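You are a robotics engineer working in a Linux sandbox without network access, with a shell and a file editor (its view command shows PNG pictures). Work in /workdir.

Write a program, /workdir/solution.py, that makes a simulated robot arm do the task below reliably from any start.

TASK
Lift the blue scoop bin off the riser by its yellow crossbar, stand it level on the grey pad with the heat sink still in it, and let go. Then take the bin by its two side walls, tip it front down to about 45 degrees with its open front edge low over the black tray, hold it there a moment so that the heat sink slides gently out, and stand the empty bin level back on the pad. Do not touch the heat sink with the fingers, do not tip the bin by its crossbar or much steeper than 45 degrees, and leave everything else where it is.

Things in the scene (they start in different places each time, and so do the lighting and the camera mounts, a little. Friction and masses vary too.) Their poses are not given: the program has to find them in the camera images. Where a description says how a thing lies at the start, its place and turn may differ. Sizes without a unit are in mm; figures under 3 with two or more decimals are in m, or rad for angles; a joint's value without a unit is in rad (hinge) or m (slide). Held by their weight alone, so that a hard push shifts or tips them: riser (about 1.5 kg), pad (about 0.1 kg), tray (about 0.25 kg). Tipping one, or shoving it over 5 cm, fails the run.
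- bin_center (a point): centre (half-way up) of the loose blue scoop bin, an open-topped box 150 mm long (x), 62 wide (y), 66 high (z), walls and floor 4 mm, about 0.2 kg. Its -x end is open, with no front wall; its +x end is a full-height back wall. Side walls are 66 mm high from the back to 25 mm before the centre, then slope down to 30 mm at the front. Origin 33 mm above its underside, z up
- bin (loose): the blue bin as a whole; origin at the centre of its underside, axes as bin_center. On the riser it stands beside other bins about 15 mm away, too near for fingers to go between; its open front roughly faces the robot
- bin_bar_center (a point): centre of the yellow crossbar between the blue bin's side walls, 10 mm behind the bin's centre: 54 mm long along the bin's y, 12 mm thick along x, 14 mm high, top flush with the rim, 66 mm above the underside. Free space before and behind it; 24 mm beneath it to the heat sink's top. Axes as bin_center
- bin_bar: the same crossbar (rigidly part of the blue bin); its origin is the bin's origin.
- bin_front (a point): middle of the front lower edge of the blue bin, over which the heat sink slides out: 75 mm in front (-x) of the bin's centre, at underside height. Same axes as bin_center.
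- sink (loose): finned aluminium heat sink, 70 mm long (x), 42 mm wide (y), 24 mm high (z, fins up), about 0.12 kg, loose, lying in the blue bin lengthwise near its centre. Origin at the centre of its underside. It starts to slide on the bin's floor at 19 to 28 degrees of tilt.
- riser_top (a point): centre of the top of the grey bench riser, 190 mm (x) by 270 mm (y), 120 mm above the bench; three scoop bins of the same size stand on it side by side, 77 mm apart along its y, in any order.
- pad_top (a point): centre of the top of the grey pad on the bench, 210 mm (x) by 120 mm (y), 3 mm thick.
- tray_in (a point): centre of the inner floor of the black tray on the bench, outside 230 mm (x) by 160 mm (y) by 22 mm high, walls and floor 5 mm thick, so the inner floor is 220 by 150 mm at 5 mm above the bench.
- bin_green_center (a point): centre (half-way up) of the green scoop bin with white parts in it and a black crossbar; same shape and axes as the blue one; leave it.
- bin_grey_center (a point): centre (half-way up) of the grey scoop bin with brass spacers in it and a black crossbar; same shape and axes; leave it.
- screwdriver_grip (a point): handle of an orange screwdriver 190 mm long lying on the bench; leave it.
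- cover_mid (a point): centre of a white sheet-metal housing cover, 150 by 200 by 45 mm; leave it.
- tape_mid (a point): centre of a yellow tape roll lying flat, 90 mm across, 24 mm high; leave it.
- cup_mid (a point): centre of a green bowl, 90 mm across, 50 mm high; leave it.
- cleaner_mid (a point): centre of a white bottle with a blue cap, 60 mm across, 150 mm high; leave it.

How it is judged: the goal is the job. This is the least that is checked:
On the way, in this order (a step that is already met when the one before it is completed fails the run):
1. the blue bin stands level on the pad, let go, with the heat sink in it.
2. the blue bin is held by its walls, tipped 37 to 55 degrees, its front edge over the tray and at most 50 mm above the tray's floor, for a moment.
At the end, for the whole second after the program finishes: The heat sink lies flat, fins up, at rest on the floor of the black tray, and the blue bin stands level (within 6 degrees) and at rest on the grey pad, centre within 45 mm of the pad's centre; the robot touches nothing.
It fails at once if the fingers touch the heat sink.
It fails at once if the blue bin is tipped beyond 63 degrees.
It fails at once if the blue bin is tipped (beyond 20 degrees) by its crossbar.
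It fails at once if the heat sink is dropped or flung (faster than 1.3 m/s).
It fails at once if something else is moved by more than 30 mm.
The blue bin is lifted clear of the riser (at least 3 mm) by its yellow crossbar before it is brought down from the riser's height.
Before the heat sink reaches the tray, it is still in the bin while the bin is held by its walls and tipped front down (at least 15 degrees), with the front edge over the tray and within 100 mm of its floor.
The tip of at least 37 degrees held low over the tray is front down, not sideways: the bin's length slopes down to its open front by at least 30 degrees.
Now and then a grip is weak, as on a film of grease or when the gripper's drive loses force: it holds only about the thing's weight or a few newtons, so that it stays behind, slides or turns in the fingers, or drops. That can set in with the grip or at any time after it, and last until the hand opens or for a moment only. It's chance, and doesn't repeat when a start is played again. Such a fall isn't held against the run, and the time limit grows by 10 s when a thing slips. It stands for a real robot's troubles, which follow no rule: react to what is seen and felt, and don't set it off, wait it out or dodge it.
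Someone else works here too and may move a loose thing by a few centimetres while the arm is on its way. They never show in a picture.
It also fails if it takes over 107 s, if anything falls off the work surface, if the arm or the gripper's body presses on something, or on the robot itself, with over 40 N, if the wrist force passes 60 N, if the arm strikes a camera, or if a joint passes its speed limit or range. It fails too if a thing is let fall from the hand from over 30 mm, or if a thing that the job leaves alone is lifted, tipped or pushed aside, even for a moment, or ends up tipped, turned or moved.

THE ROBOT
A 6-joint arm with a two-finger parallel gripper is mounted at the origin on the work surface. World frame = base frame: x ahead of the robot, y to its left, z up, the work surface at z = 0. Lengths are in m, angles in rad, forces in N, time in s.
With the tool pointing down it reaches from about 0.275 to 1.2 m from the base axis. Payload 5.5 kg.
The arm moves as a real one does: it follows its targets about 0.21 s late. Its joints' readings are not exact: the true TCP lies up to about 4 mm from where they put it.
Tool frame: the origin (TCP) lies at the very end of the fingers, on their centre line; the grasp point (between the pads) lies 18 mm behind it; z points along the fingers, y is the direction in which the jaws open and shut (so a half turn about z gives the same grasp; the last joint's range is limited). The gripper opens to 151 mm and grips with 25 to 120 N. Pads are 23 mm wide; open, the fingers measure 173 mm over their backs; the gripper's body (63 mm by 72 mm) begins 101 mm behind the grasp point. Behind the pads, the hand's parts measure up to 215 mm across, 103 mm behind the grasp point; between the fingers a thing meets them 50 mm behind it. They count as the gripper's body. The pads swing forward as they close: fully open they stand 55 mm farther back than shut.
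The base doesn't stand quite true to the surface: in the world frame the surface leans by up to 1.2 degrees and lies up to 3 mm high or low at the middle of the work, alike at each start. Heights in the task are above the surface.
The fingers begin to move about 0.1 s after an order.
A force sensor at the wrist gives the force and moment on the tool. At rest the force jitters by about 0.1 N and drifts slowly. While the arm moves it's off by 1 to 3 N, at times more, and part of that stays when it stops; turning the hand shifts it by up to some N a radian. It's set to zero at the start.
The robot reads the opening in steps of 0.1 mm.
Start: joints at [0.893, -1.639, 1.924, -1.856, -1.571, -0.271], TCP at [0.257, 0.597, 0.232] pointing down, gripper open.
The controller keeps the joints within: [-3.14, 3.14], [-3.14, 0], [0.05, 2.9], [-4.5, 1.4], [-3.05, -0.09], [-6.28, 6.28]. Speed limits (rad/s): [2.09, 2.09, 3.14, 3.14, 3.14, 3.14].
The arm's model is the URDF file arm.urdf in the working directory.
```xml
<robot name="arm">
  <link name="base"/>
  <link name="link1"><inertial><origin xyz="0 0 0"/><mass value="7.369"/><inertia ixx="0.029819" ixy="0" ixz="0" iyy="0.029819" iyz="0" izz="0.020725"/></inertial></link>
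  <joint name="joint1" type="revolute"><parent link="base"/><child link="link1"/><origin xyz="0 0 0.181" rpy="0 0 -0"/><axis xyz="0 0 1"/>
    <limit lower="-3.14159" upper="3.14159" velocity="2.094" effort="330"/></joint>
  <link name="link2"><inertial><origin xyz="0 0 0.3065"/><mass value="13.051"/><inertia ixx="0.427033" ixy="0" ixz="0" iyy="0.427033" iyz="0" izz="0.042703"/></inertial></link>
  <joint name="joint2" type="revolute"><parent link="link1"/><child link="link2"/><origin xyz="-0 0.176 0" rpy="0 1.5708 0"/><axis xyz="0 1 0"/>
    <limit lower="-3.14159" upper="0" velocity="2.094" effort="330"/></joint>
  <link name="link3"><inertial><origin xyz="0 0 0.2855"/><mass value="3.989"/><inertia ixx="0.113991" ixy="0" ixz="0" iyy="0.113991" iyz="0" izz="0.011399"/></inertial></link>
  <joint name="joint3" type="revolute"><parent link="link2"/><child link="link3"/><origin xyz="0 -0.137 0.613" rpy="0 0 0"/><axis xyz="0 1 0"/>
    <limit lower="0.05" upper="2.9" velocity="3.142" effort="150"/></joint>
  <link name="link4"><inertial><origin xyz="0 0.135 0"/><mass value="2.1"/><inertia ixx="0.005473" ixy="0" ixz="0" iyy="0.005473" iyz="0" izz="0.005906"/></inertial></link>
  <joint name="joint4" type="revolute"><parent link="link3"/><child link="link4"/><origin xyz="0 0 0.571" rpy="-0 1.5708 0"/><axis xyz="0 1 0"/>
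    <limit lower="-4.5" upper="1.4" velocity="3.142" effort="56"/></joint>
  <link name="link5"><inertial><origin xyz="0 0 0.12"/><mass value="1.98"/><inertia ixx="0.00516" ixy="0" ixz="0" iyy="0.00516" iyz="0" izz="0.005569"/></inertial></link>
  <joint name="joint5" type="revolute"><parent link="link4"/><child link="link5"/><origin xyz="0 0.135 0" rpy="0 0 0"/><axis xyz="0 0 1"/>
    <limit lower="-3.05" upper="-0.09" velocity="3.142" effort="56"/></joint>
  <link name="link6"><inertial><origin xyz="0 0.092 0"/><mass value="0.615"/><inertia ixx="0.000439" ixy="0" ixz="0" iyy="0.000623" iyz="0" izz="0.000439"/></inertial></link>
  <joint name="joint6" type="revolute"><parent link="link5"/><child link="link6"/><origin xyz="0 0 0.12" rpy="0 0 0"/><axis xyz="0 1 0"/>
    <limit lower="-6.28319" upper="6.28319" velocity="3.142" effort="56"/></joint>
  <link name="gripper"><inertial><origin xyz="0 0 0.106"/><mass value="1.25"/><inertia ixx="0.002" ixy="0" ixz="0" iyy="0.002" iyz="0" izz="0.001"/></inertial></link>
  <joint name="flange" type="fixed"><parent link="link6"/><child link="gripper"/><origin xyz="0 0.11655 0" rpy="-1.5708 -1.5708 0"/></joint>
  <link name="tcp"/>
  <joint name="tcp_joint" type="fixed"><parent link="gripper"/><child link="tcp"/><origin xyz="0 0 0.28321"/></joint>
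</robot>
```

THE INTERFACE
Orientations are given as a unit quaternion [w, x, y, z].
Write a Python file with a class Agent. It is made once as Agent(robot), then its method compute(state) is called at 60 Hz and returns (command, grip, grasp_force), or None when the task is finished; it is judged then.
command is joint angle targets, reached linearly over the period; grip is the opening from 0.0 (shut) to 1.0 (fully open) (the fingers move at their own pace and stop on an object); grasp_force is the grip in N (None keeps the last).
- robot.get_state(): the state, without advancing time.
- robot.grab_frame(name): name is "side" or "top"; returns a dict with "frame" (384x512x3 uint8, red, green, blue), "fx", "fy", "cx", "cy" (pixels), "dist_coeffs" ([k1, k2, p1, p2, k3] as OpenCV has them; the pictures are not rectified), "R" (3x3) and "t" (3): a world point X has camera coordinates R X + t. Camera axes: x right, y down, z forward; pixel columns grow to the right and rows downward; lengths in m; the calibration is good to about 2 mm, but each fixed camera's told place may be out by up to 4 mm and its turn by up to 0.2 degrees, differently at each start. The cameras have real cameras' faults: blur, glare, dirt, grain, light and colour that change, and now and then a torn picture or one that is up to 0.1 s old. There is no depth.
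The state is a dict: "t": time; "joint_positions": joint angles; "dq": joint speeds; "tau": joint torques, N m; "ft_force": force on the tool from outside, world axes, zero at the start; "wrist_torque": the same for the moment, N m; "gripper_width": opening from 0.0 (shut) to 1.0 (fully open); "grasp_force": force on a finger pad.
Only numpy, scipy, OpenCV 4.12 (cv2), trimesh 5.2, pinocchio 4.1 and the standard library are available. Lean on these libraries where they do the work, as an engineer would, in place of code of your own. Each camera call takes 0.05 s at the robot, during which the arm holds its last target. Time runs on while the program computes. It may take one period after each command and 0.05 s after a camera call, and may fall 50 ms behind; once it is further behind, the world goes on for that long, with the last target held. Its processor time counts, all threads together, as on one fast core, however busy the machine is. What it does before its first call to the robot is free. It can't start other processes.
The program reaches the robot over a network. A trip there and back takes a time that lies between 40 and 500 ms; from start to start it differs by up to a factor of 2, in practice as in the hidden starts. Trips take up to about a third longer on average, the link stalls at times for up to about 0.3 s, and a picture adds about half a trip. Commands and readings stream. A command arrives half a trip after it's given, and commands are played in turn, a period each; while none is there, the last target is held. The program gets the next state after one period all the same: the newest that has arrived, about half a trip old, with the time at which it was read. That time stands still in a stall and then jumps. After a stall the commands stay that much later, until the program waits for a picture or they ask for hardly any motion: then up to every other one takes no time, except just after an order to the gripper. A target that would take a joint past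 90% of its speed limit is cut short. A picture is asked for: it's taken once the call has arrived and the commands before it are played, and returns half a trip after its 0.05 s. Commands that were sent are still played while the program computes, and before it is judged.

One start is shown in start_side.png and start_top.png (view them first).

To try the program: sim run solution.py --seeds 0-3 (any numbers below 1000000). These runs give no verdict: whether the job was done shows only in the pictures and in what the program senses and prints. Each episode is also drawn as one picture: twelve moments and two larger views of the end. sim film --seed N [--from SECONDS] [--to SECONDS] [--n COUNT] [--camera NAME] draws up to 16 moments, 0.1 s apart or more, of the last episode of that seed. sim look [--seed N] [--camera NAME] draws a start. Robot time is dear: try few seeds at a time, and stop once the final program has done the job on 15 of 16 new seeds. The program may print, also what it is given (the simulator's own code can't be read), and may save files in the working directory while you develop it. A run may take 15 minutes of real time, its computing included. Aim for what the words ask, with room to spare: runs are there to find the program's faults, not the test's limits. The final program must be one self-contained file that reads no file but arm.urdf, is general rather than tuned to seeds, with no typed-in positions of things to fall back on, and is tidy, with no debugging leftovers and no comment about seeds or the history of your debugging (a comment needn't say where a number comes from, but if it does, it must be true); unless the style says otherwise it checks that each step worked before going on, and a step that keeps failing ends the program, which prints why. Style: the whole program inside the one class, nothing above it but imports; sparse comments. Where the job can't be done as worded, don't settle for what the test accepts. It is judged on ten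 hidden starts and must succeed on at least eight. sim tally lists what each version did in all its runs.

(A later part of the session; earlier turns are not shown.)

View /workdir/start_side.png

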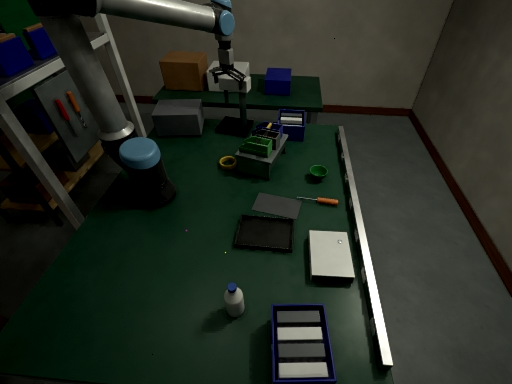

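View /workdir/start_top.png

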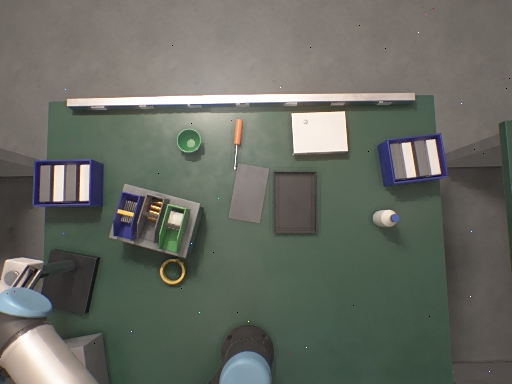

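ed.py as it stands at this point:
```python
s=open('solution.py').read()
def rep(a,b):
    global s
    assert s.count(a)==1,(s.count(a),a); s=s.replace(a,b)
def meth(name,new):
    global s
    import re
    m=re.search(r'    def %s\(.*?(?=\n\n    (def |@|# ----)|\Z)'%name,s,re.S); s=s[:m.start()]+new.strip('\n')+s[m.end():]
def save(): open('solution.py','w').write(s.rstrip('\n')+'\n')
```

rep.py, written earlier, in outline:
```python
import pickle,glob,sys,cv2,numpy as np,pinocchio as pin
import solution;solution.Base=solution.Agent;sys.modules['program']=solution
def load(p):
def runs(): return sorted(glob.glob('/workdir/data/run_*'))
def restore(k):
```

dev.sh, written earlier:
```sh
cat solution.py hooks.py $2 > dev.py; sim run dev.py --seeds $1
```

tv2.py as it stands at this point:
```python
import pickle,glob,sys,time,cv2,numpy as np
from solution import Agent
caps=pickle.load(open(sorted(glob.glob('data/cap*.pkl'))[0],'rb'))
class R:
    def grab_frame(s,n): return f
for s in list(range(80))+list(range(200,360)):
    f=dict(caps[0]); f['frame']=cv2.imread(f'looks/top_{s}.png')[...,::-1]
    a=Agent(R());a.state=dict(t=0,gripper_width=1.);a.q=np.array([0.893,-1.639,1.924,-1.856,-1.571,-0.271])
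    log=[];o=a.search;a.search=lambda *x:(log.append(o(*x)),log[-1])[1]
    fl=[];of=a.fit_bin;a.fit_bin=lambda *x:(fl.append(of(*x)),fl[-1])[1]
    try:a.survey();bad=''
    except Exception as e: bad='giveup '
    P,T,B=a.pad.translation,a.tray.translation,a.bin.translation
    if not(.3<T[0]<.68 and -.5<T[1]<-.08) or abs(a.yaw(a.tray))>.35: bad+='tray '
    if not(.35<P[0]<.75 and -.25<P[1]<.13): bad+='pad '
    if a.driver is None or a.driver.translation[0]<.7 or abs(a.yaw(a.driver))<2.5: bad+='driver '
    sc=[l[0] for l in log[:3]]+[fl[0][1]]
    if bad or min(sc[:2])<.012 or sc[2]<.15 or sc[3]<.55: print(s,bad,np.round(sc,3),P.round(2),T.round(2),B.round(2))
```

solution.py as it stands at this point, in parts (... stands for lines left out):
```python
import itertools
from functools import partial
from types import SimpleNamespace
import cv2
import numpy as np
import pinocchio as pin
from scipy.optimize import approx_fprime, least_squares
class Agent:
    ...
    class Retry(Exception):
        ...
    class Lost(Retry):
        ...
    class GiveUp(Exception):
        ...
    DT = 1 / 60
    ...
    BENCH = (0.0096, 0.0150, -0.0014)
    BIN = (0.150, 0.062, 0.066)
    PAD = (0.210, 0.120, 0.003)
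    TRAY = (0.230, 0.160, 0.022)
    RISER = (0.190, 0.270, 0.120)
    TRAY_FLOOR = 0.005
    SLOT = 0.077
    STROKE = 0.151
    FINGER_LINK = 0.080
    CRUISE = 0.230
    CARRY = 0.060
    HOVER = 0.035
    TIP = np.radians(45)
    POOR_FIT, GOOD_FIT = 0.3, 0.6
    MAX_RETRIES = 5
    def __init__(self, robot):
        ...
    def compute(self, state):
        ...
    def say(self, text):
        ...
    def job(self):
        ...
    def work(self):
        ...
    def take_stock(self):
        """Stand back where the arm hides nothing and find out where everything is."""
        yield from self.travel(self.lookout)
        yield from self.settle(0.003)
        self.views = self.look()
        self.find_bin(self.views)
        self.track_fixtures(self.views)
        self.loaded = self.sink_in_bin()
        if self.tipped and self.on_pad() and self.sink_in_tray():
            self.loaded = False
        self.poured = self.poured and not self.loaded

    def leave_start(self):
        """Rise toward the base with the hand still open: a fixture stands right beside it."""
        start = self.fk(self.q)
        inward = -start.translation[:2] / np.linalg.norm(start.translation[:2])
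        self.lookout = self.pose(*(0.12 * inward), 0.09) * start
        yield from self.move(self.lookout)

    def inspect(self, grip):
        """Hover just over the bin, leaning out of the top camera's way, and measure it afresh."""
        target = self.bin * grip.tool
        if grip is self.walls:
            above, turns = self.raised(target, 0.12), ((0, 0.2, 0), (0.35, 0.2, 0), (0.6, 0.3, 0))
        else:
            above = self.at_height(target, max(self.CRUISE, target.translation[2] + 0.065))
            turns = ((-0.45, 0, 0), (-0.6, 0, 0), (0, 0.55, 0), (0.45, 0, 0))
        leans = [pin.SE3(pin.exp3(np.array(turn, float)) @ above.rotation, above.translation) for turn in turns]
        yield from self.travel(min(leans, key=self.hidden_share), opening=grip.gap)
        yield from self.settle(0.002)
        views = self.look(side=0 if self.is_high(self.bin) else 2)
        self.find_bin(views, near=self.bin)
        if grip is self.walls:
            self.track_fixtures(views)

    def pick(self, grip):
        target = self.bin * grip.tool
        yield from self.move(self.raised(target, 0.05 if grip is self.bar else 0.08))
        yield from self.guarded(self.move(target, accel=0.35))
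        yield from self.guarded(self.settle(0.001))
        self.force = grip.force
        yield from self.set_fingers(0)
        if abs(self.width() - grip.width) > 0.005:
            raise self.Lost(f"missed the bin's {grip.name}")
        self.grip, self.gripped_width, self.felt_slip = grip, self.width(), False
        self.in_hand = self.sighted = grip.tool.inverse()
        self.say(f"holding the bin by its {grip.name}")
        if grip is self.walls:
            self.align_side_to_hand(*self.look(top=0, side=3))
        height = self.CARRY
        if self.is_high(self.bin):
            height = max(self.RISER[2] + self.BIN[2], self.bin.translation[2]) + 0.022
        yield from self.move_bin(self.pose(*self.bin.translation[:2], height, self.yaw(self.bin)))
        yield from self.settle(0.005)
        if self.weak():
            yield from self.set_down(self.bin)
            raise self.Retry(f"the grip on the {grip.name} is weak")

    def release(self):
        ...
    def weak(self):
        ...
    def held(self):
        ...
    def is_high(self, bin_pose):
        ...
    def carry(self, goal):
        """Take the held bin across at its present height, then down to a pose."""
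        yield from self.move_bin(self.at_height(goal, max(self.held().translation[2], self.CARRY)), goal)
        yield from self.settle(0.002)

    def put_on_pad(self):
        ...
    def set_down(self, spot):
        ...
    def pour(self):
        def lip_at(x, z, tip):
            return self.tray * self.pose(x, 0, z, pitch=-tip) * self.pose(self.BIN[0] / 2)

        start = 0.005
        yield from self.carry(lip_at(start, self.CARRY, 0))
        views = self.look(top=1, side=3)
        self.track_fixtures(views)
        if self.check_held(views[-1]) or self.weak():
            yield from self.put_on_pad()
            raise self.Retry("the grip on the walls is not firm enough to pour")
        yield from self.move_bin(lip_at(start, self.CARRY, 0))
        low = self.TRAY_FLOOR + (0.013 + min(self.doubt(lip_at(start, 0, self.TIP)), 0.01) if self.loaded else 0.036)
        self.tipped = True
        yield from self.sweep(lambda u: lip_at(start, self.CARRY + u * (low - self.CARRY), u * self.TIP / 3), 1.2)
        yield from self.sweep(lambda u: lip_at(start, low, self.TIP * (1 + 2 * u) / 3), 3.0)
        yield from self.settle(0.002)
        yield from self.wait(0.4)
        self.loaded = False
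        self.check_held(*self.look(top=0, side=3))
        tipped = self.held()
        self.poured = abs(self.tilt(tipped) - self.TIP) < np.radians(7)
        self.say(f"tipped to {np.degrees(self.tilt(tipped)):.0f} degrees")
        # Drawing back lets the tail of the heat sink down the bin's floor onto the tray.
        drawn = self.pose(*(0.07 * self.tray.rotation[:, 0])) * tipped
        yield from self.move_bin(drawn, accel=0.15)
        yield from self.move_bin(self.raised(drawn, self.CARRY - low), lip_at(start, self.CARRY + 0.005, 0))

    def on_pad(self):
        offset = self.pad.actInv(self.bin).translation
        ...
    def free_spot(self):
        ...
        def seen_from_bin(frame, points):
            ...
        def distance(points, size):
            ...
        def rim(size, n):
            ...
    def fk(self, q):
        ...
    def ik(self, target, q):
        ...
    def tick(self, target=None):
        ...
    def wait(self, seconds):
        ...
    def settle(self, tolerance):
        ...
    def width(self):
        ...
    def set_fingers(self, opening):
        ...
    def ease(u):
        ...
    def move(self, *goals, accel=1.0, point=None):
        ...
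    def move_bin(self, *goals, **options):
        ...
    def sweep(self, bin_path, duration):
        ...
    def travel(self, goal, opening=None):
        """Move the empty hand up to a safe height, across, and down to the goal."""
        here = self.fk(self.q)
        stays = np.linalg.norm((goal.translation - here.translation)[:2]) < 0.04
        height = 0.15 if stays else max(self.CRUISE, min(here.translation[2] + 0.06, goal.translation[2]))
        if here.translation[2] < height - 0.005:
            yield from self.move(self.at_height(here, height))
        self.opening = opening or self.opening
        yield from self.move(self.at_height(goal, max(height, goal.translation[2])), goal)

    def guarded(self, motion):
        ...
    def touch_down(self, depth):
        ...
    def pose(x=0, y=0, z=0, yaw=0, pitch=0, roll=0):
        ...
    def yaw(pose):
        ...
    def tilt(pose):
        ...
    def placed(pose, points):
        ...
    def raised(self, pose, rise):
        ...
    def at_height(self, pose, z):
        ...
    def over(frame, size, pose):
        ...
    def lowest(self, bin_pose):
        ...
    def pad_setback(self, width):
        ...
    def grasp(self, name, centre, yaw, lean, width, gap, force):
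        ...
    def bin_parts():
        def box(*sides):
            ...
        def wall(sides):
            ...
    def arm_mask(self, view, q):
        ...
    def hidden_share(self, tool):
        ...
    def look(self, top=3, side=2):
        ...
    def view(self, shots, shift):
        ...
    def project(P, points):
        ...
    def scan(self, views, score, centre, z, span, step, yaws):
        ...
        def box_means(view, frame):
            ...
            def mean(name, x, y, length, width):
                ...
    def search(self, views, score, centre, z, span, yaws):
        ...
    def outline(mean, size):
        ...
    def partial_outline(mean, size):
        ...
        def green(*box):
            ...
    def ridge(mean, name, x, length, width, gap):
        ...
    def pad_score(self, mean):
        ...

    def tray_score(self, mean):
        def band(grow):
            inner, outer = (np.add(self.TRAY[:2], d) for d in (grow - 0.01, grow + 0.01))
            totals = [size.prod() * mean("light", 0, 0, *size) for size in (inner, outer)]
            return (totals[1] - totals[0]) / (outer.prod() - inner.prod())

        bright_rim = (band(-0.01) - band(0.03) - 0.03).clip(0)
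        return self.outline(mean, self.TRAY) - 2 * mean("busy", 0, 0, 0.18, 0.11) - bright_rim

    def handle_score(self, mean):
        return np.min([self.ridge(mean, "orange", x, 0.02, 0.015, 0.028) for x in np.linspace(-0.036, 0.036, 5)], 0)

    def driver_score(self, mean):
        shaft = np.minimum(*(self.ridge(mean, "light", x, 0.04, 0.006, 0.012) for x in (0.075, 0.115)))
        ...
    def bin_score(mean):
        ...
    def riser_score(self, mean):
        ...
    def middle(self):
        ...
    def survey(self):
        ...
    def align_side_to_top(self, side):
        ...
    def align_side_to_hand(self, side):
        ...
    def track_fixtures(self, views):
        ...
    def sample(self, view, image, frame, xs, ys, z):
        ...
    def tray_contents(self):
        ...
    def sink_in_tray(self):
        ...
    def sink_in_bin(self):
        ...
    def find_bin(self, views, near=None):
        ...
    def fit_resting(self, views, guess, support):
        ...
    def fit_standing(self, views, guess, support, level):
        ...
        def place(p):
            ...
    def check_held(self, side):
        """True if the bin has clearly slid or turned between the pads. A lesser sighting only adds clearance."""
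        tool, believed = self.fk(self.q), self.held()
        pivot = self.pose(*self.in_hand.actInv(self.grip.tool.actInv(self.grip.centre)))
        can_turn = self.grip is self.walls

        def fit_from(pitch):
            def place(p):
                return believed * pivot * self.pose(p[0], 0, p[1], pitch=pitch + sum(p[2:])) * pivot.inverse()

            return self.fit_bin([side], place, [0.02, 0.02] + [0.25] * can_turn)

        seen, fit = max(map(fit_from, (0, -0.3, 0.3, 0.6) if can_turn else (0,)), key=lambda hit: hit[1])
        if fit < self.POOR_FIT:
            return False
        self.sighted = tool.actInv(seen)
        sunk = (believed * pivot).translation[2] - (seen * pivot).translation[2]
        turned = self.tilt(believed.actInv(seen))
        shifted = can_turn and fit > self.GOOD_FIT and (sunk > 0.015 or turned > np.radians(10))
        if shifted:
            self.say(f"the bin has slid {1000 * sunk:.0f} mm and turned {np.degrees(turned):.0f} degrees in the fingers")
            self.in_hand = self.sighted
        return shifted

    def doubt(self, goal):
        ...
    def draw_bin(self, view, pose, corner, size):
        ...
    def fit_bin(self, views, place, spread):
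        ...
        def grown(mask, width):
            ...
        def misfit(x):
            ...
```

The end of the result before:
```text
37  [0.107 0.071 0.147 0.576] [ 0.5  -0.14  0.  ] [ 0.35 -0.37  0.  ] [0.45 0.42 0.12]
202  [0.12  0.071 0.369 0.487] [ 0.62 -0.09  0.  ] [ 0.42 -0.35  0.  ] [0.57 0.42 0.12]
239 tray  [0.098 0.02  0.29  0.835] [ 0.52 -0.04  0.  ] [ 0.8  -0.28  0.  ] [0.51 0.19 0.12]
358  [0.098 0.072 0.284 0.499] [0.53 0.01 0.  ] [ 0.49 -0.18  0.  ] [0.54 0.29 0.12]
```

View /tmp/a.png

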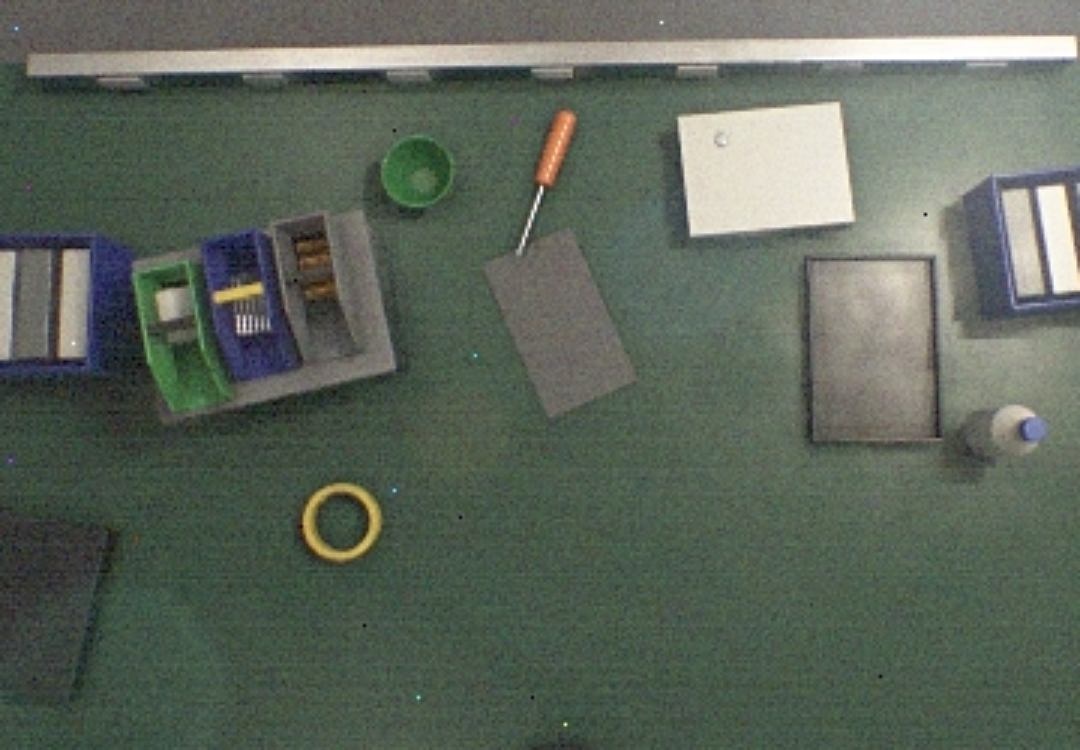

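```bash
cd /workdir; python - <<'E'
from ed import *
rep("""        bright_rim = (band(-0.01) - band(0.03) - 0.03).clip(0)
        return self.outline(mean, self.TRAY) - 2 * mean("busy", 0, 0, 0.18, 0.11) - bright_rim
""","""        dark_rim = (band(0.03) - band(-0.005)).clip(None, 0.1)
        return self.outline(mean, self.TRAY) - 2 * mean("busy", 0, 0, 0.18, 0.11) + 0.4 * dark_rim
""")
save()
E
OMP_NUM_THREADS=1 python tv2.py; sh dev.sh 1000-1003
```

```text
11 tray  [0.029 0.03  0.196 0.764] [ 0.49 -0.11  0.  ] [ 0.59 -0.29  0.  ] [0.43 0.28 0.12]
37  [0.107 0.111 0.147 0.576] [ 0.5  -0.14  0.  ] [ 0.35 -0.37  0.  ] [0.45 0.42 0.12]
202  [0.12  0.111 0.369 0.487] [ 0.62 -0.09  0.  ] [ 0.42 -0.35  0.  ] [0.57 0.42 0.12]
358  [0.098 0.112 0.284 0.499] [0.53 0.01 0.  ] [ 0.49 -0.18  0.  ] [0.54 0.29 0.12]
seed 1000: ran (52.74 s, 1.46 s of it while the program computed)
  peaks (forces smoothed over 0.04 s; joint_speed as a share of its limit): {'wrist_N': 17.22, 'joint_speed': 0.48}; upsets: ['pad was moved 30 mm at 6.8 s']
  printed:
    /workdir/data/run_1799222882376383429.pkl
       bin moved [ 0.8 -0.3  0. ] yaw -0.6 tilt 0.0 on pad [ 73. 225. 120.]
      7.9 s  holding the bin by its bar
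     11.3 s  the pad has moved 27 mm
       touch z 3.3
       bin moved [ 3.4 -1.9  0. ] yaw -1.3 tilt 0.0 on pad [ 3. -2.  3.]
     26.5 s  holding the bin by its walls
       side shift [-1.  0.] [-0.8  0.3]
     35.6 s  tipped to 45 degrees
       touch z 3.5
       bin moved [0.3 0.6 0. ] yaw 0.6 tilt 0.0 on pad [0. 1. 3.]
       tray [0.43 0.96] [0.06 0.12] in bin True
     50.0 s  done: the heat sink is in the tray and the bin is on the pad
seed 1001: ran (56.47 s, 1.36 s of it while the program computed)
  peaks (forces smoothed over 0.04 s; joint_speed as a share of its limit): {'wrist_N': 16.32, 'joint_speed': 0.43}; upsets: ['pad was moved 31 mm at 11.9 s']
  printed:
    /workdir/data/run_1799222882258362784.pkl
       bin moved [0.1 0.5 0. ] yaw 0.2 tilt 0.0 on pad [135. 179. 120.]
      9.1 s  holding the bin by its bar
     12.5 s  the pad has moved 32 mm
       touch z 3.3
       bin moved [ 1.4 -0.6  0. ] yaw -1.1 tilt 0.0 on pad [  1. -28.   3.]
     27.4 s  holding the bin by its walls
       side shift [-0.2 -0.5] [-0.6  0.1]
     37.2 s  tipped to 45 degrees
       touch z 3.4
       bin moved [-1.8 -4.7  0. ] yaw -0.7 tilt 0.0 on pad [ -2. -32.   3.]
       tray [0.33 1.96] [0.07 0.13] in bin False
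     53.2 s  done: the heat sink is in the tray and the bin is on the pad
seed 1002: ran (54.31 s, 1.61 s of it while the program computed)
  peaks (forces smoothed over 0.04 s; joint_speed as a share of its limit): {'wrist_N': 11.26, 'joint_speed': 0.37}
  printed:
    /workdir/data/run_1799222882277522458.pkl
       bin moved [-0.1  1.2  0. ] yaw 0.0 tilt 0.0 on pad [-270.  130.  120.]
      7.6 s  holding the bin by its bar
       touch z 3.2
       bin moved [ 5.1 -2.9  0. ] yaw -0.1 tilt 0.0 on pad [-1. 25.  3.]
     25.9 s  holding the bin by its walls
       side shift [ 0.2 -0.5] [-0.4  1.5]
     35.4 s  tipped to 45 degrees
     41.8 s  the tray has moved 12 mm
       touch z 3.4
       bin moved [-1.2 -4.2  0. ] yaw 0.3 tilt 0.0 on pad [-7. 23.  3.]
       tray [0.6  0.66] [0.03 0.11] in bin False
     51.6 s  done: the heat sink is in the tray and the bin is on the pad
seed 1003: ran (61.17 s, 1.77 s of it while the program computed)
  peaks (forces smoothed over 0.04 s; joint_speed as a share of its limit): {'wrist_N': 15.68, 'joint_speed': 0.46}; upsets: ['pad was moved 34 mm at 11.4 s']
  printed:
    /workdir/data/run_1799222882380203982.pkl
       bin moved [0.3 0.3 0. ] yaw 1.6 tilt 0.0 on pad [ 46. 309. 120.]
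      9.1 s  holding the bin by its bar
     12.7 s  the pad has moved 34 mm
       touch z 3.2
       bin moved [ 4.7 -1.2  0. ] yaw -0.5 tilt 0.0 on pad [  5. -32.   3.]
     28.2 s  holding the bin by its walls
       side shift [-1.7  0.9] [-0.9  0.4]
     38.7 s  tipped to 45 degrees
       touch z 3.4
       bin moved [-1.6 -1.   0. ] yaw -0.2 tilt 0.0 on pad [ -2. -31.   3.]
       tray [0.7  1.39] [0.03 0.39] in bin False
     57.8 s  done: the heat sink is in the tray and the bin is on the pad
seed 1000 drawn, picture: /workdir/pics/film_29_1000.png
seed 1001 drawn, picture: /workdir/pics/film_29_1001.png
seed 1002 drawn, picture: /workdir/pics/film_29_1002.png
seed 1003 drawn, picture: /workdir/pics/film_29_1003.png
4 run
```

```bash
cd /workdir; python - <<'E'
from ed import *
rep("""        dark_rim = (band(0.03) - band(-0.005)).clip(None, 0.1)
        return self.outline(mean, self.TRAY) - 2 * mean("busy", 0, 0, 0.18, 0.11) + 0.4 * dark_rim
""","""        dark_rim = (band(0.03) - band(-0.005)).clip(-0.12, 0.06)
        return self.outline(mean, self.TRAY).clip(0) * (1 + 8 * dark_rim) - 2 * mean("busy", 0, 0, 0.18, 0.11)
""")
save()
E
OMP_NUM_THREADS=1 python tv2.py
mk(){ (cat solution.py hooks.py; echo "WHEN='''$2'''; FOR=$3"; cat drop.py $4) > dev$1.py; sim run dev$1.py --seeds $1; }
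cat > weak.py <<'E'
Dropper=Agent
class Agent(Dropper):
    def weak(s):
        s.picks=sum('holding' in t for t in getattr(s,'all',[]))
        return s.picks in (1,3) or super().weak()
    def say(s,t): s.all=getattr(s,'all',[])+[str(t)]; super().say(t)
E
mk 104 "False" 20 weak.py > o1 &
mk 105 "s.grip is s.bar and B.translation[2]>.19 and abs(s.riser.actInv(B).translation[1])>0.17" 20 > o2 &
mk 106 "s.grip is s.walls and s.poured and s.tilt(B)<.05 and np.hypot(*s.pad.actInv(B).translation[:2])<0.17" 40 > o3 &
mk 107 "s.grip is s.walls and s.tilt(B)>0.1" 40 > o4 &
wait; cat o1 o2 o3 o4
```

```text
37  [0.107 0.114 0.147 0.576] [ 0.5  -0.14  0.  ] [ 0.35 -0.37  0.  ] [0.45 0.42 0.12]
202  [0.12  0.122 0.369 0.487] [ 0.62 -0.09  0.  ] [ 0.42 -0.35  0.  ] [0.57 0.42 0.12]
358  [0.098 0.114 0.284 0.499] [0.53 0.01 0.  ] [ 0.49 -0.18  0.  ] [0.54 0.29 0.12]
seed 104: ran (76.24 s, 2.02 s of it while the program computed)
  peaks (forces smoothed over 0.04 s; joint_speed as a share of its limit): {'wrist_N': 17.57, 'joint_speed': 0.56}
  printed:
    /workdir/data/run_1799223073856047256.pkl
       bin moved [0.2 1.6 0. ] yaw 1.5 tilt 0.0 on pad [  1. 476. 120.]
      7.5 s  holding the bin by its bar
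       touch z 120.5
     12.6 s  the grip on the bar is weak
       bin moved [-0.6 -0.9  0. ] yaw 0.7 tilt 0.0 on pad [  1. 475. 120.]
     17.0 s  holding the bin by its bar
       touch z 2.9
       bin moved [-2.9 -1.7  0. ] yaw -1.0 tilt 0.0 on pad [-3. -2.  3.]
     34.1 s  holding the bin by its walls
       side shift [-0.2 -0.2] [-0.3  0.3]
     35.5 s  the bin slipped out of the fingers
       bin moved [-0.1 -0.8  0. ] yaw 0.2 tilt 0.0 on pad [-3. -2.  3.]
       tray [0.1  0.05] [0.1  0.05] in bin True
       bin moved [-0.  0.  0.] yaw -0.2 tilt 0.0 on pad [-3. -2.  3.]
     48.3 s  holding the bin by its walls
       side shift [-0.3  0.3] [-0.3  0.3]
     56.8 s  tipped to 45 degrees
       touch z 7.0
       bin moved [-0.4  0.2  0. ] yaw -0.1 tilt 0.0 on pad [-0.  0.  3.]
       tray [0.95 1.02] [0.1  0.05] in bin False
     73.6 s  done: the heat sink is in the tray and the bin is on the pad
seed 104 drawn, picture: /workdir/pics/film_33_104.png
1 run
seed 105: ran (74.6 s, 2.19 s of it while the program computed)
  peaks (forces smoothed over 0.04 s; joint_speed as a share of its limit): {'wrist_N': 17.52, 'joint_speed': 0.52}; upsets: ['pad was moved 29 mm at 11.8 s']
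  printed:
    /workdir/data/run_1799223073974808821.pkl
       bin moved [ 0.8 -0.1  0. ] yaw 0.6 tilt 0.0 on pad [137. 132. 120.]
      8.9 s  holding the bin by its bar
     12.4 s  the pad has moved 30 mm
       touch z 3.3
       bin moved [9.  1.5 0. ] yaw 0.4 tilt 0.0 on pad [8. 4. 3.]
     27.3 s  holding the bin by its walls
       side shift [-1.6  1.3] [-2.   0.9]
     29.0 s  the bin slipped out of the fingers
       bin moved [-1.1 -1.5  0. ] yaw -1.5 tilt 0.0 on pad [8. 2. 3.]
       tray [0.05 0.06] [0.03 0.04] in bin True
       bin moved [ 0.8 -0.1  0. ] yaw -0.4 tilt 0.0 on pad [8. 2. 3.]
     42.3 s  holding the bin by its walls
       side shift [-2.   0.9] [-2.3  1. ]
     51.9 s  tipped to 45 degrees
       touch z 16.2
       bin moved [-1.8  3.4  0. ] yaw 0.4 tilt 0.0 on pad [-3.  3.  3.]
       tray [0.37 0.56] [0.03 0.04] in bin False
     71.5 s  done: the heat sink is in the tray and the bin is on the pad
seed 105 drawn, picture: /workdir/pics/film_32_105.png
1 run
seed 106: stopped at 41.22 s: the force at the wrist passed 60 N (41.22 s, 1.18 s of it while the program computed)
  peaks (forces smoothed over 0.04 s; joint_speed as a share of its limit): {'wrist_N': 69.31, 'joint_speed': 0.39}
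  printed:
    /workdir/data/run_1799223073811015034.pkl
       bin moved [-0.3  0.7  0. ] yaw 0.2 tilt 0.0 on pad [ 81. 359. 120.]
      7.9 s  holding the bin by its bar
       touch z 3.0
       bin moved [ 0.2 -3.   0. ] yaw -0.0 tilt 0.0 on pad [ 0. -3.  3.]
     26.7 s  holding the bin by its walls
       side shift [ 0.5 -0.8] [0.3 1.4]
     35.6 s  tipped to 45 degrees
       DROP at 40.3 [ 0.606 -0.139  0.065] 0
seed 106 drawn, picture: /workdir/pics/film_31_106.png
1 run
seed 107: ran (51.98 s, 1.57 s of it while the program computed)
  peaks (forces smoothed over 0.04 s; joint_speed as a share of its limit): {'wrist_N': 11.5, 'joint_speed': 0.4}
  printed:
    /workdir/data/run_1799223073919285081.pkl
       bin moved [ 0.4 -0.4  0. ] yaw -0.2 tilt 0.0 on pad [-20. 224. 120.]
      8.2 s  holding the bin by its bar
       touch z 3.3
       bin moved [0.8 0.9 0. ] yaw 0.4 tilt 0.0 on pad [-2.  1.  3.]
     23.3 s  holding the bin by its walls
       side shift [-0.7 -0.9] [-0.7  0.5]
       DROP at 28.3 [ 0.57  -0.278  0.053] 6
     32.1 s  the bin has slid 25 mm and turned 6 degrees in the fingers
     32.1 s  tipped to 39 degrees
       touch z 2.6
       bin moved [ 3. -8.  0.] yaw -1.7 tilt 0.0 on pad [ 2. -7.  3.]
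       tray [0.57 1.62] [0.05 0.19] in bin False
     49.3 s  done: the heat sink is in the tray and the bin is on the pad
seed 107 drawn, picture: /workdir/pics/film_30_107.png
1 run
```

```bash
cd /workdir; python - <<'E'
from rep import *
for i,p in enumerate(runs()):
    L,K,S=load(p)
    # held intervals: fingers ordered shut
    sh=(L[:,15]==0)&(L[:,13]>3)&(L[:,14]>1); idx=np.flatnonzero(np.diff(np.r_[0,sh,0])).reshape(-1,2)
    out=[]
    for a,b in idx:
        if b-a<30: continue
        seg=L[a+15:b]; w=seg[:,13]; f=seg[:,14]
        ev=np.flatnonzero(abs(w-w[0])>0.35)
        out.append('[%.1f-%.1f w%.1f..%.1f f%.0f..%.0f%s]'%(seg[0,0],seg[-1,0],w.min(),w.max(),f.min(),f.max(),' EV %.1f'%seg[ev[0],0] if len(ev) else ''))
    print(i,*out)
def show(t,a,b,n=3):
    L=load([p for p in runs() if t in p][0])[0];print(t)
    for l in L[(L[:,0]>a)&(L[:,0]<b)][::n]: print('%.2f'%l[0],(l[[3,6]]*1e3).round(1),l[7:10].round(1),l[10:13].round(2),l[13:16].round(2))
show('3856047256',34.7,35.7);show('3974808821',28.1,29.1);show('3811015034',40.3,42)
E
```

```text
0 [7.6-18.1 w10.3..10.3 f31..32] [26.9-52.0 w61.3..61.5 f47..48]
1 [7.6-19.6 w10.2..10.3 f31..32] [28.7-53.6 w61.2..61.2 f48..49]
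2 [8.3-16.0 w10.3..10.3 f31..32] [24.6-44.9 w61.2..61.2 f48..49]
3 [8.5-16.0 w10.2..10.2 f31..32]
4 [7.5-15.1 w10.2..10.3 f31..32] [23.2-42.8 w61.2..61.2 f48..49]
5 [8.8-20.4 w10.3..10.3 f31..42] [30.2-47.8 w61.2..61.8 f12..50 EV 30.5]
6 [8.7-17.3 w10.2..10.2 f31..32] [25.7-45.9 w61.2..61.2 f48..49]
7 [8.0-16.1 w10.3..10.3 f30..32] [24.6-44.9 w61.2..61.2 f48..49]
8 [8.8-17.2 w10.2..10.2 f31..32] [27.5-47.4 w61.2..61.3 f47..50]
9 [7.7-18.6 w10.2..10.2 f31..32] [27.3-46.7 w61.2..61.2 f48..49]
10 [8.2-14.6 w10.2..10.2 f31..32] [23.1-42.6 w61.2..61.2 f48..49]
11 [7.9-15.6 w10.2..10.2 f31..32] [23.9-42.3 w61.2..61.2 f48..49]
12 [8.4-14.6 w9.6..9.6 f41..42] [22.6-28.5 w61.0..61.6 f33..65 EV 28.5] [28.9-40.3 w59.5..59.5 f64..65] [55.8-74.1 w61.0..61.0 f64..64]
13 [8.8-9.3 w9.6..11.5 f5..42 EV 8.8] [20.0-28.6 w9.6..9.6 f41..43] [37.2-39.7 w61.0..62.5 f1..65 EV 39.7] [41.6-58.0 w58.9..59.1 f62..64]
14 [7.4-13.0 w8.4..9.7 f33..47 EV 7.9] [21.1-28.4 w61.0..61.0 f64..65] [42.2-50.3 w10.7..11.3 f39..40 EV 42.6] [63.3-82.0 w61.0..61.0 f64..65]
15 [8.8-11.2 w9.6..11.2 f18..43 EV 11.2] [27.3-46.8 w61.0..61.0 f64..65]
16 [9.2-19.0 w9.6..9.6 f41..42] [28.4-49.0 w61.0..61.0 f64..65]
17 [7.7-17.8 w9.6..9.6 f41..42] [26.7-47.1 w61.0..61.0 f64..65]
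18 [7.9-18.4 w9.6..9.6 f41..42] [27.2-46.1 w61.0..61.0 f64..65]
19 [9.2-19.2 w9.6..9.6 f41..42] [29.4-53.3 w61.0..61.0 f64..65]
20 [7.9-18.4 w9.6..9.6 f42..43] [27.3-40.5 w61.0..61.0 f64..65]
21 [7.5-12.1 w9.7..9.7 f41..43] [17.1-26.3 w9.6..9.6 f41..43] [34.8-35.5 w57.0..61.8 f5..13 EV 35.4] [49.0-69.5 w60.8..61.7 f21..72 EV 52.6]
22 [8.3-15.3 w9.6..9.6 f41..42] [24.0-28.5 w61.0..61.6 f33..65 EV 28.5] [29.5-45.0 w60.1..60.1 f63..65]
23 [8.9-18.5 w9.6..9.6 f41..42] [28.3-29.0 w55.7..62.0 f2..9 EV 28.9] [43.2-67.6 w60.8..61.8 f18..70 EV 43.8]
3856047256
34.75 [19.1 19.1] [ 0.2 -0.3  1.4] [-0.04 -1.33  0.06] [61.83 12.94  0.  ]
34.79 [20.4 19.1] [ 0.2 -0.3  1.3] [-0.04 -1.34  0.05] [61.83 12.94  0.  ]
34.84 [23.9 19.1] [ 0.1 -0.2  1.3] [-0.03 -1.34  0.05] [61.83 12.94  0.  ]
34.89 [29.8 19.1] [ 0.1 -0.2  1.3] [-0.04 -1.36  0.06] [61.83 12.94  0.  ]
34.94 [37.7 19.1] [ 0.2 -0.3 -1.2] [-0.05 -1.71  0.04] [61.83 12.82  0.  ]
34.99 [46.7 19.4] [-0.2 -0.5 -2. ] [-0.11 -1.67  0.08] [61.83 12.79  0.  ]
35.04 [55.9 20.4] [-0.8 -0.1 -2.1] [-0.12 -1.64  0.06] [61.83 12.78  0.  ]
35.09 [64.1 22.7] [-1.2  0.1 -1.9] [-0.11 -1.64  0.07] [61.83 12.78  0.  ]
35.15 [70.3 27.3] [-1.  -0.3 -1.4] [ 0.   -1.62  0.02] [61.83 12.74  0.  ]
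35.19 [74.2 31.6] [-1.4  0.3 -2.3] [ 0.1  -1.6  -0.06] [61.83 12.19  0.  ]
35.24 [75.8 37.8] [-0.  -0.5 -1.1] [ 0.19 -1.55 -0.08] [61.83 10.25  0.  ]
35.29 [76.  44.9] [-0.2  1.2 -1.2] [ 0.2  -1.49 -0.1 ] [61.83  8.19  0.  ]
35.35 [76.  53.2] [-0.3  1.4  0.1] [ 0.19 -1.45 -0.09] [61.71  8.44  0.  ]
35.39 [76.  58.7] [-0.4 -0.1 -1. ] [ 0.15 -1.45 -0.07] [61.59 11.79  0.  ]
35.44 [76.  64.1] [-0.8  0.1 -0.2] [ 0.15 -1.46 -0.08] [60.96 12.7   0.  ]
35.49 [76.  68.2] [1.7 2.3 2.9] [ 1.71 -1.17 -0.74] [56.99  4.52  0.  ]
35.54 [76. 71.] [-0.2 -0.4  0.1] [-0.02 -1.33  0.01] [44.7  0.   0. ]
35.59 [76.  72.9] [-0.2 -0.2  0.5] [ 0.   -1.36 -0.  ] [32.16  0.    0.  ]
35.64 [76. 74.] [0.1 0.2 0.3] [ 0.01 -1.39  0.01] [19.25  0.    0.  ]
35.69 [76.  74.8] [-0.8 -0.4 -0.2] [ 0.   -1.39 -0.  ] [6.33 0.   0.  ]
3974808821
28.22 [19.1 19.1] [ 1.1 -0.5  0.4] [ 0.21 -1.38  0.09] [61.96  9.37  0.  ]
28.27 [20.4 19.1] [ 1.1 -0.6  0.3] [ 0.2  -1.39  0.09] [61.96  9.37  0.  ]
28.32 [23.9 19.1] [ 1.2 -0.5  0.4] [ 0.2  -1.38  0.09] [61.96  9.37  0.  ]
28.37 [29.8 19.1] [ 1.1 -0.5  0.5] [ 0.21 -1.38  0.08] [61.96  9.37  0.  ]
28.42 [37.7 19.1] [ 1.  -0.6  0.3] [ 0.2  -1.4   0.09] [61.96  9.38  0.  ]
28.47 [46.7 19.1] [ 1.2 -0.2 -1.2] [ 0.3  -1.58  0.05] [61.96  9.32  0.  ]
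28.52 [55.9 19.4] [ 1.2 -0.4 -1.8] [ 0.2  -1.54  0.08] [61.96  9.31  0.  ]
28.57 [64.1 20.3] [ 0.6 -0.1 -2.4] [ 0.21 -1.54  0.09] [61.96  9.31  0.  ]
28.62 [70.3 22.3] [ 0.3  0.4 -1.9] [ 0.2  -1.55  0.08] [61.96  9.31  0.  ]
28.67 [74.2 25.9] [-0.7 -1.6 -2.7] [ 0.21 -1.54  0.07] [61.96  9.31  0.  ]
28.72 [75.8 31. ] [-0.3 -1.5 -2.4] [ 0.26 -1.51  0.05] [61.96  8.95  0.  ]
28.77 [76.  37.4] [-0.7 -0.1 -2.5] [ 0.41 -1.42 -0.03] [61.96  7.57  0.  ]
28.82 [76.  44.6] [ 0.1  0.5 -0.7] [ 0.53 -1.34 -0.13] [61.96  6.05  0.  ]
28.87 [76.  51.9] [0.5 1.6 0. ] [ 0.51 -1.29 -0.1 ] [61.96  5.09  0.  ]
28.92 [76.  58.6] [-0.3 -0.8  1.5] [ 0.46 -1.31 -0.11] [61.71  8.3   0.  ]
28.97 [76.  64.1] [-0.3 -0.8  0.9] [ 0.47 -1.32 -0.09] [61.21  9.15  0.  ]
29.02 [76.  68.2] [1.1 2.4 2.2] [ 1.59 -0.9  -0.6 ] [57.74  3.14  0.  ]
29.07 [76. 71.] [-0.3 -0.4  0.7] [ 0.28 -1.29 -0.01] [45.44  0.    0.  ]
3811015034
40.31 [81.  80.9] [ 2.6 -0.4 -1.6] [ 0.35 -1.73 -0.  ] [60.96 64.73  0.  ]
40.37 [81. 81.] [ 2.3 -2.2 -1.5] [ 0.44 -1.72 -0.02] [60.96 64.73  0.  ]
40.41 [81.  80.9] [-1.5 -1.8 -1.5] [ 0.53 -1.73 -0.05] [60.96 64.73  0.  ]
40.47 [81.  80.9] [ 0.6  1.3 -2.4] [ 0.6  -1.71 -0.08] [60.96 64.73  0.  ]
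40.52 [81.  80.9] [0.3 2.3 1.3] [ 0.65 -1.41 -0.13] [62.45  0.09  0.  ]
40.57 [81. 81.] [1.9 0.1 1.8] [ 0.56 -1.34 -0.09] [64.94  0.    0.  ]
40.61 [80.8 81. ] [2.3 0.6 0.2] [ 0.69 -1.32 -0.16] [64.94  0.    0.  ]
40.66 [78.9 81. ] [2.3 2.7 0.1] [ 0.62 -1.33 -0.11] [64.94  0.    0.  ]
40.71 [74.7 81. ] [-0.  2. -1.] [ 0.64 -1.34 -0.13] [64.94  0.    0.  ]
40.77 [68.7 81. ] [-1.8  9.1 -1.5] [ 2.78 -0.64 -1.15] [64.94  1.58  0.  ]
40.81 [62.5 81. ] [ 0.3  1.6 -0.5] [ 0.63 -1.31 -0.11] [64.94  0.    0.  ]
40.86 [57.5 80.8] [ 0.8 -0.1  0.3] [ 0.66 -1.25 -0.11] [64.94  0.1   0.  ]
40.91 [54.7 80. ] [-0.8 -0.7  1.6] [ 0.64 -1.12 -0.12] [64.94  0.2   0.  ]
40.96 [54. 78.] [-0.2  0.5  1.6] [ 0.74 -1.12 -0.17] [64.94  0.44  0.  ]
41.02 [54.  74.2] [-0.5  1.5  0.1] [ 0.59 -1.29 -0.09] [64.94  0.17  0.  ]
```

```bash
cd /workdir; python - <<'E'
from ed import *
rep("""        height = self.CARRY
        if self.is_high(self.bin):""","""        if self.weak():
            yield from self.release()
            raise self.Retry(f"the fingers do not press hard enough on the {grip.name}")
        height = self.CARRY
        if self.is_high(self.bin):""")
rep("height = 0.15 if stays else max(self.CRUISE, min(here.translation[2] + 0.06, goal.translation[2]))","height = max(0.15 if stays else self.CRUISE, min(here.translation[2] + 0.06, goal.translation[2]))")
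i=s.index("        yield from self.settle(0.002)\n        yield from self.wait(0.4)");j=s.index("        # Drawing back")
import ed
old=ed.s[ed.s.index("        yield from self.settle(0.002)\n        yield from self.wait(0.4)"):ed.s.index("        # Drawing back")]
rep(old,"""        self.loaded = False
        for _ in range(3):
            yield from self.settle(0.002)
            yield from self.wait(0.4)
            if not self.check_held(*self.look(top=0, side=3)):
                self.poured = True
                break
            if self.weak() or self.tilt(self.grip.tool * self.in_hand) > np.radians(22):
                break
            yield from self.move_bin(lip_at(start, self.TRAY_FLOOR + 0.03, self.TIP), accel=0.15)
        tipped = self.held()
        self.say(f"tipped to {np.degrees(self.tilt(tipped)):.0f} degrees")
""")
rep("turned > np.radians(10))","turned > np.radians(7 if self.felt_slip else 10))")
save()
E
cat > kt.py <<'E'
import pickle,glob,sys,cv2,numpy as np,pinocchio as pin
from multiprocessing import Pool
from solution import Agent
caps=pickle.load(open(sorted(glob.glob('data/cap*.pkl'))[0],'rb'))
class M(Agent):
    def say(s,t): pass
    def survey(s):
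        super().survey(); s.look=lambda **k:[None]
    def find_bin(s,*a,**k): pass
    def track_fixtures(s,v): return False
    def check_held(s,v): return False
    def align_side_to_hand(s,v): pass
    def take_stock(s): yield from s.travel(s.lookout)
    def sink_in_tray(s): return True
def one(seed):
    f=dict(caps[0]); f['frame']=cv2.imread(f'looks/top_{seed}.png')[...,::-1]
    class R:
        def grab_frame(s,n): return f
    a=M(R());q=np.array([0.893,-1.639,1.924,-1.856,-1.571,-0.271]);w=.151;t=0;Q=[];self_d=rd=bd=9;n=0
    while True:
        fz=10. if a.grip and a.held().translation[2]<.003 else 0.
        r=a.compute(dict(t=t,joint_positions=q,gripper_width=w/.151,grasp_force=60.,ft_force=np.array([0,0,fz])))
        if r is None: break
        q=r[0];t+=1/60;Q.append(q);n+=1
        w=r[1]*.151 if r[1]>0 else (w if w<.013 or abs(w-.061)<1e-9 else .061 if w>.06 else .01)
        if n%5: continue
        T=a.fk(q);J=[a.bench.actInv(x) for x in a.data.oMi];P=lambda X,p,q_,k=10:a.placed(X,np.linspace(p,q_,k))
        far=np.vstack([P(J[5],(0,0,-.02),(0,0,.12)),P(T,(0,0,-.42),(0,0,-.1))]);wr=np.vstack([far,P(J[4],(0,-.03,0),(0,.135,0))])
        near=np.vstack([P(J[2],(0,0,0),(0,0,.613),25),P(J[1],(0,0,-.18),(0,0,.04)),P(J[1],(0,0,0),(0,.2,0))])
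        self_d=min(self_d,np.linalg.norm(wr[:,None]-near,axis=2).min()-.06-.08)
        b=a.pad_setback(w);hand=[(x,sg*y,z) for x in(-.02,.02) for sg in(-1,1) for y,z in((w/2+.032,-.064-b),(w/2+.028,-.075-b),(w/2+.02,-.045-b),(.036,-.12),(.036,-.2))]+[(x,sg*(w/2+.011),-b) for x in(-.012,.012) for sg in(-1,1)]
        H=a.placed(a.riser.inverse()*T,hand)
        def d(H,sz): return np.linalg.norm((np.c_[abs(H[:,:2]),H[:,2]]-sz).clip(0),axis=1).min()
        rd=min(rd,d(H,(.095,.135,.12)),d(H[:-4],(.085,.108,.186)))
        if a.grip and not (a.is_high(a.held()) and a.held().translation[2]<.2 and a.over(a.riser,a.RISER,a.held())):
            H=a.placed(a.riser.inverse()*a.held(),[(x,y,0) for x in np.linspace(-.075,.075,9) for y in(-.031,.031)]);bd=min(bd,d(H,(.095,.135,.12)),d(H,(.085,.108,.186)))
    Q=np.array(Q);m=a.model
    return seed,t,a.poured,np.minimum(Q-m.lowerPositionLimit,m.upperPositionLimit-Q).min(),(abs(np.diff(Q,axis=0))*60/m.velocityLimit).max(),self_d,rd,bd
if __name__=='__main__':
    r=np.array(Pool(4).map(one,list(range(80))+list(range(200,360))),float);np.set_printoptions(precision=3,suppress=True)
    for c,name,sg in((1,'time',-1),(2,'poured',1),(3,'range',1),(4,'speed',-1),(5,'self',1),(6,'hand-riser',1),(7,'bin-riser',1)):
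        o=np.argsort(sg*r[:,c])[:6];print(name,[(int(r[i,0]),round(float(r[i,c]),3)) for i in o])
E
OMP_NUM_THREADS=1 python kt.py
```

```text
time [(251, 34.65), (214, 34.55), (56, 34.5), (221, 34.45), (293, 34.35), (324, 34.317)]
poured [(0, 1.0), (1, 1.0), (2, 1.0), (3, 1.0), (4, 1.0), (5, 1.0)]
range [(276, 0.298), (30, 0.313), (251, 0.314), (72, 0.315), (62, 0.316), (240, 0.319)]
speed [(13, 0.64), (280, 0.579), (79, 0.579), (313, 0.579), (232, 0.578), (66, 0.573)]
self [(276, 0.135), (251, 0.142), (30, 0.142), (62, 0.143), (72, 0.143), (240, 0.144)]
hand-riser [(38, 0.021), (49, 0.022), (53, 0.022), (202, 0.022), (308, 0.022), (251, 0.022)]
bin-riser [(75, 0.015), (326, 0.015), (278, 0.015), (329, 0.015), (252, 0.015), (49, 0.015)]
```

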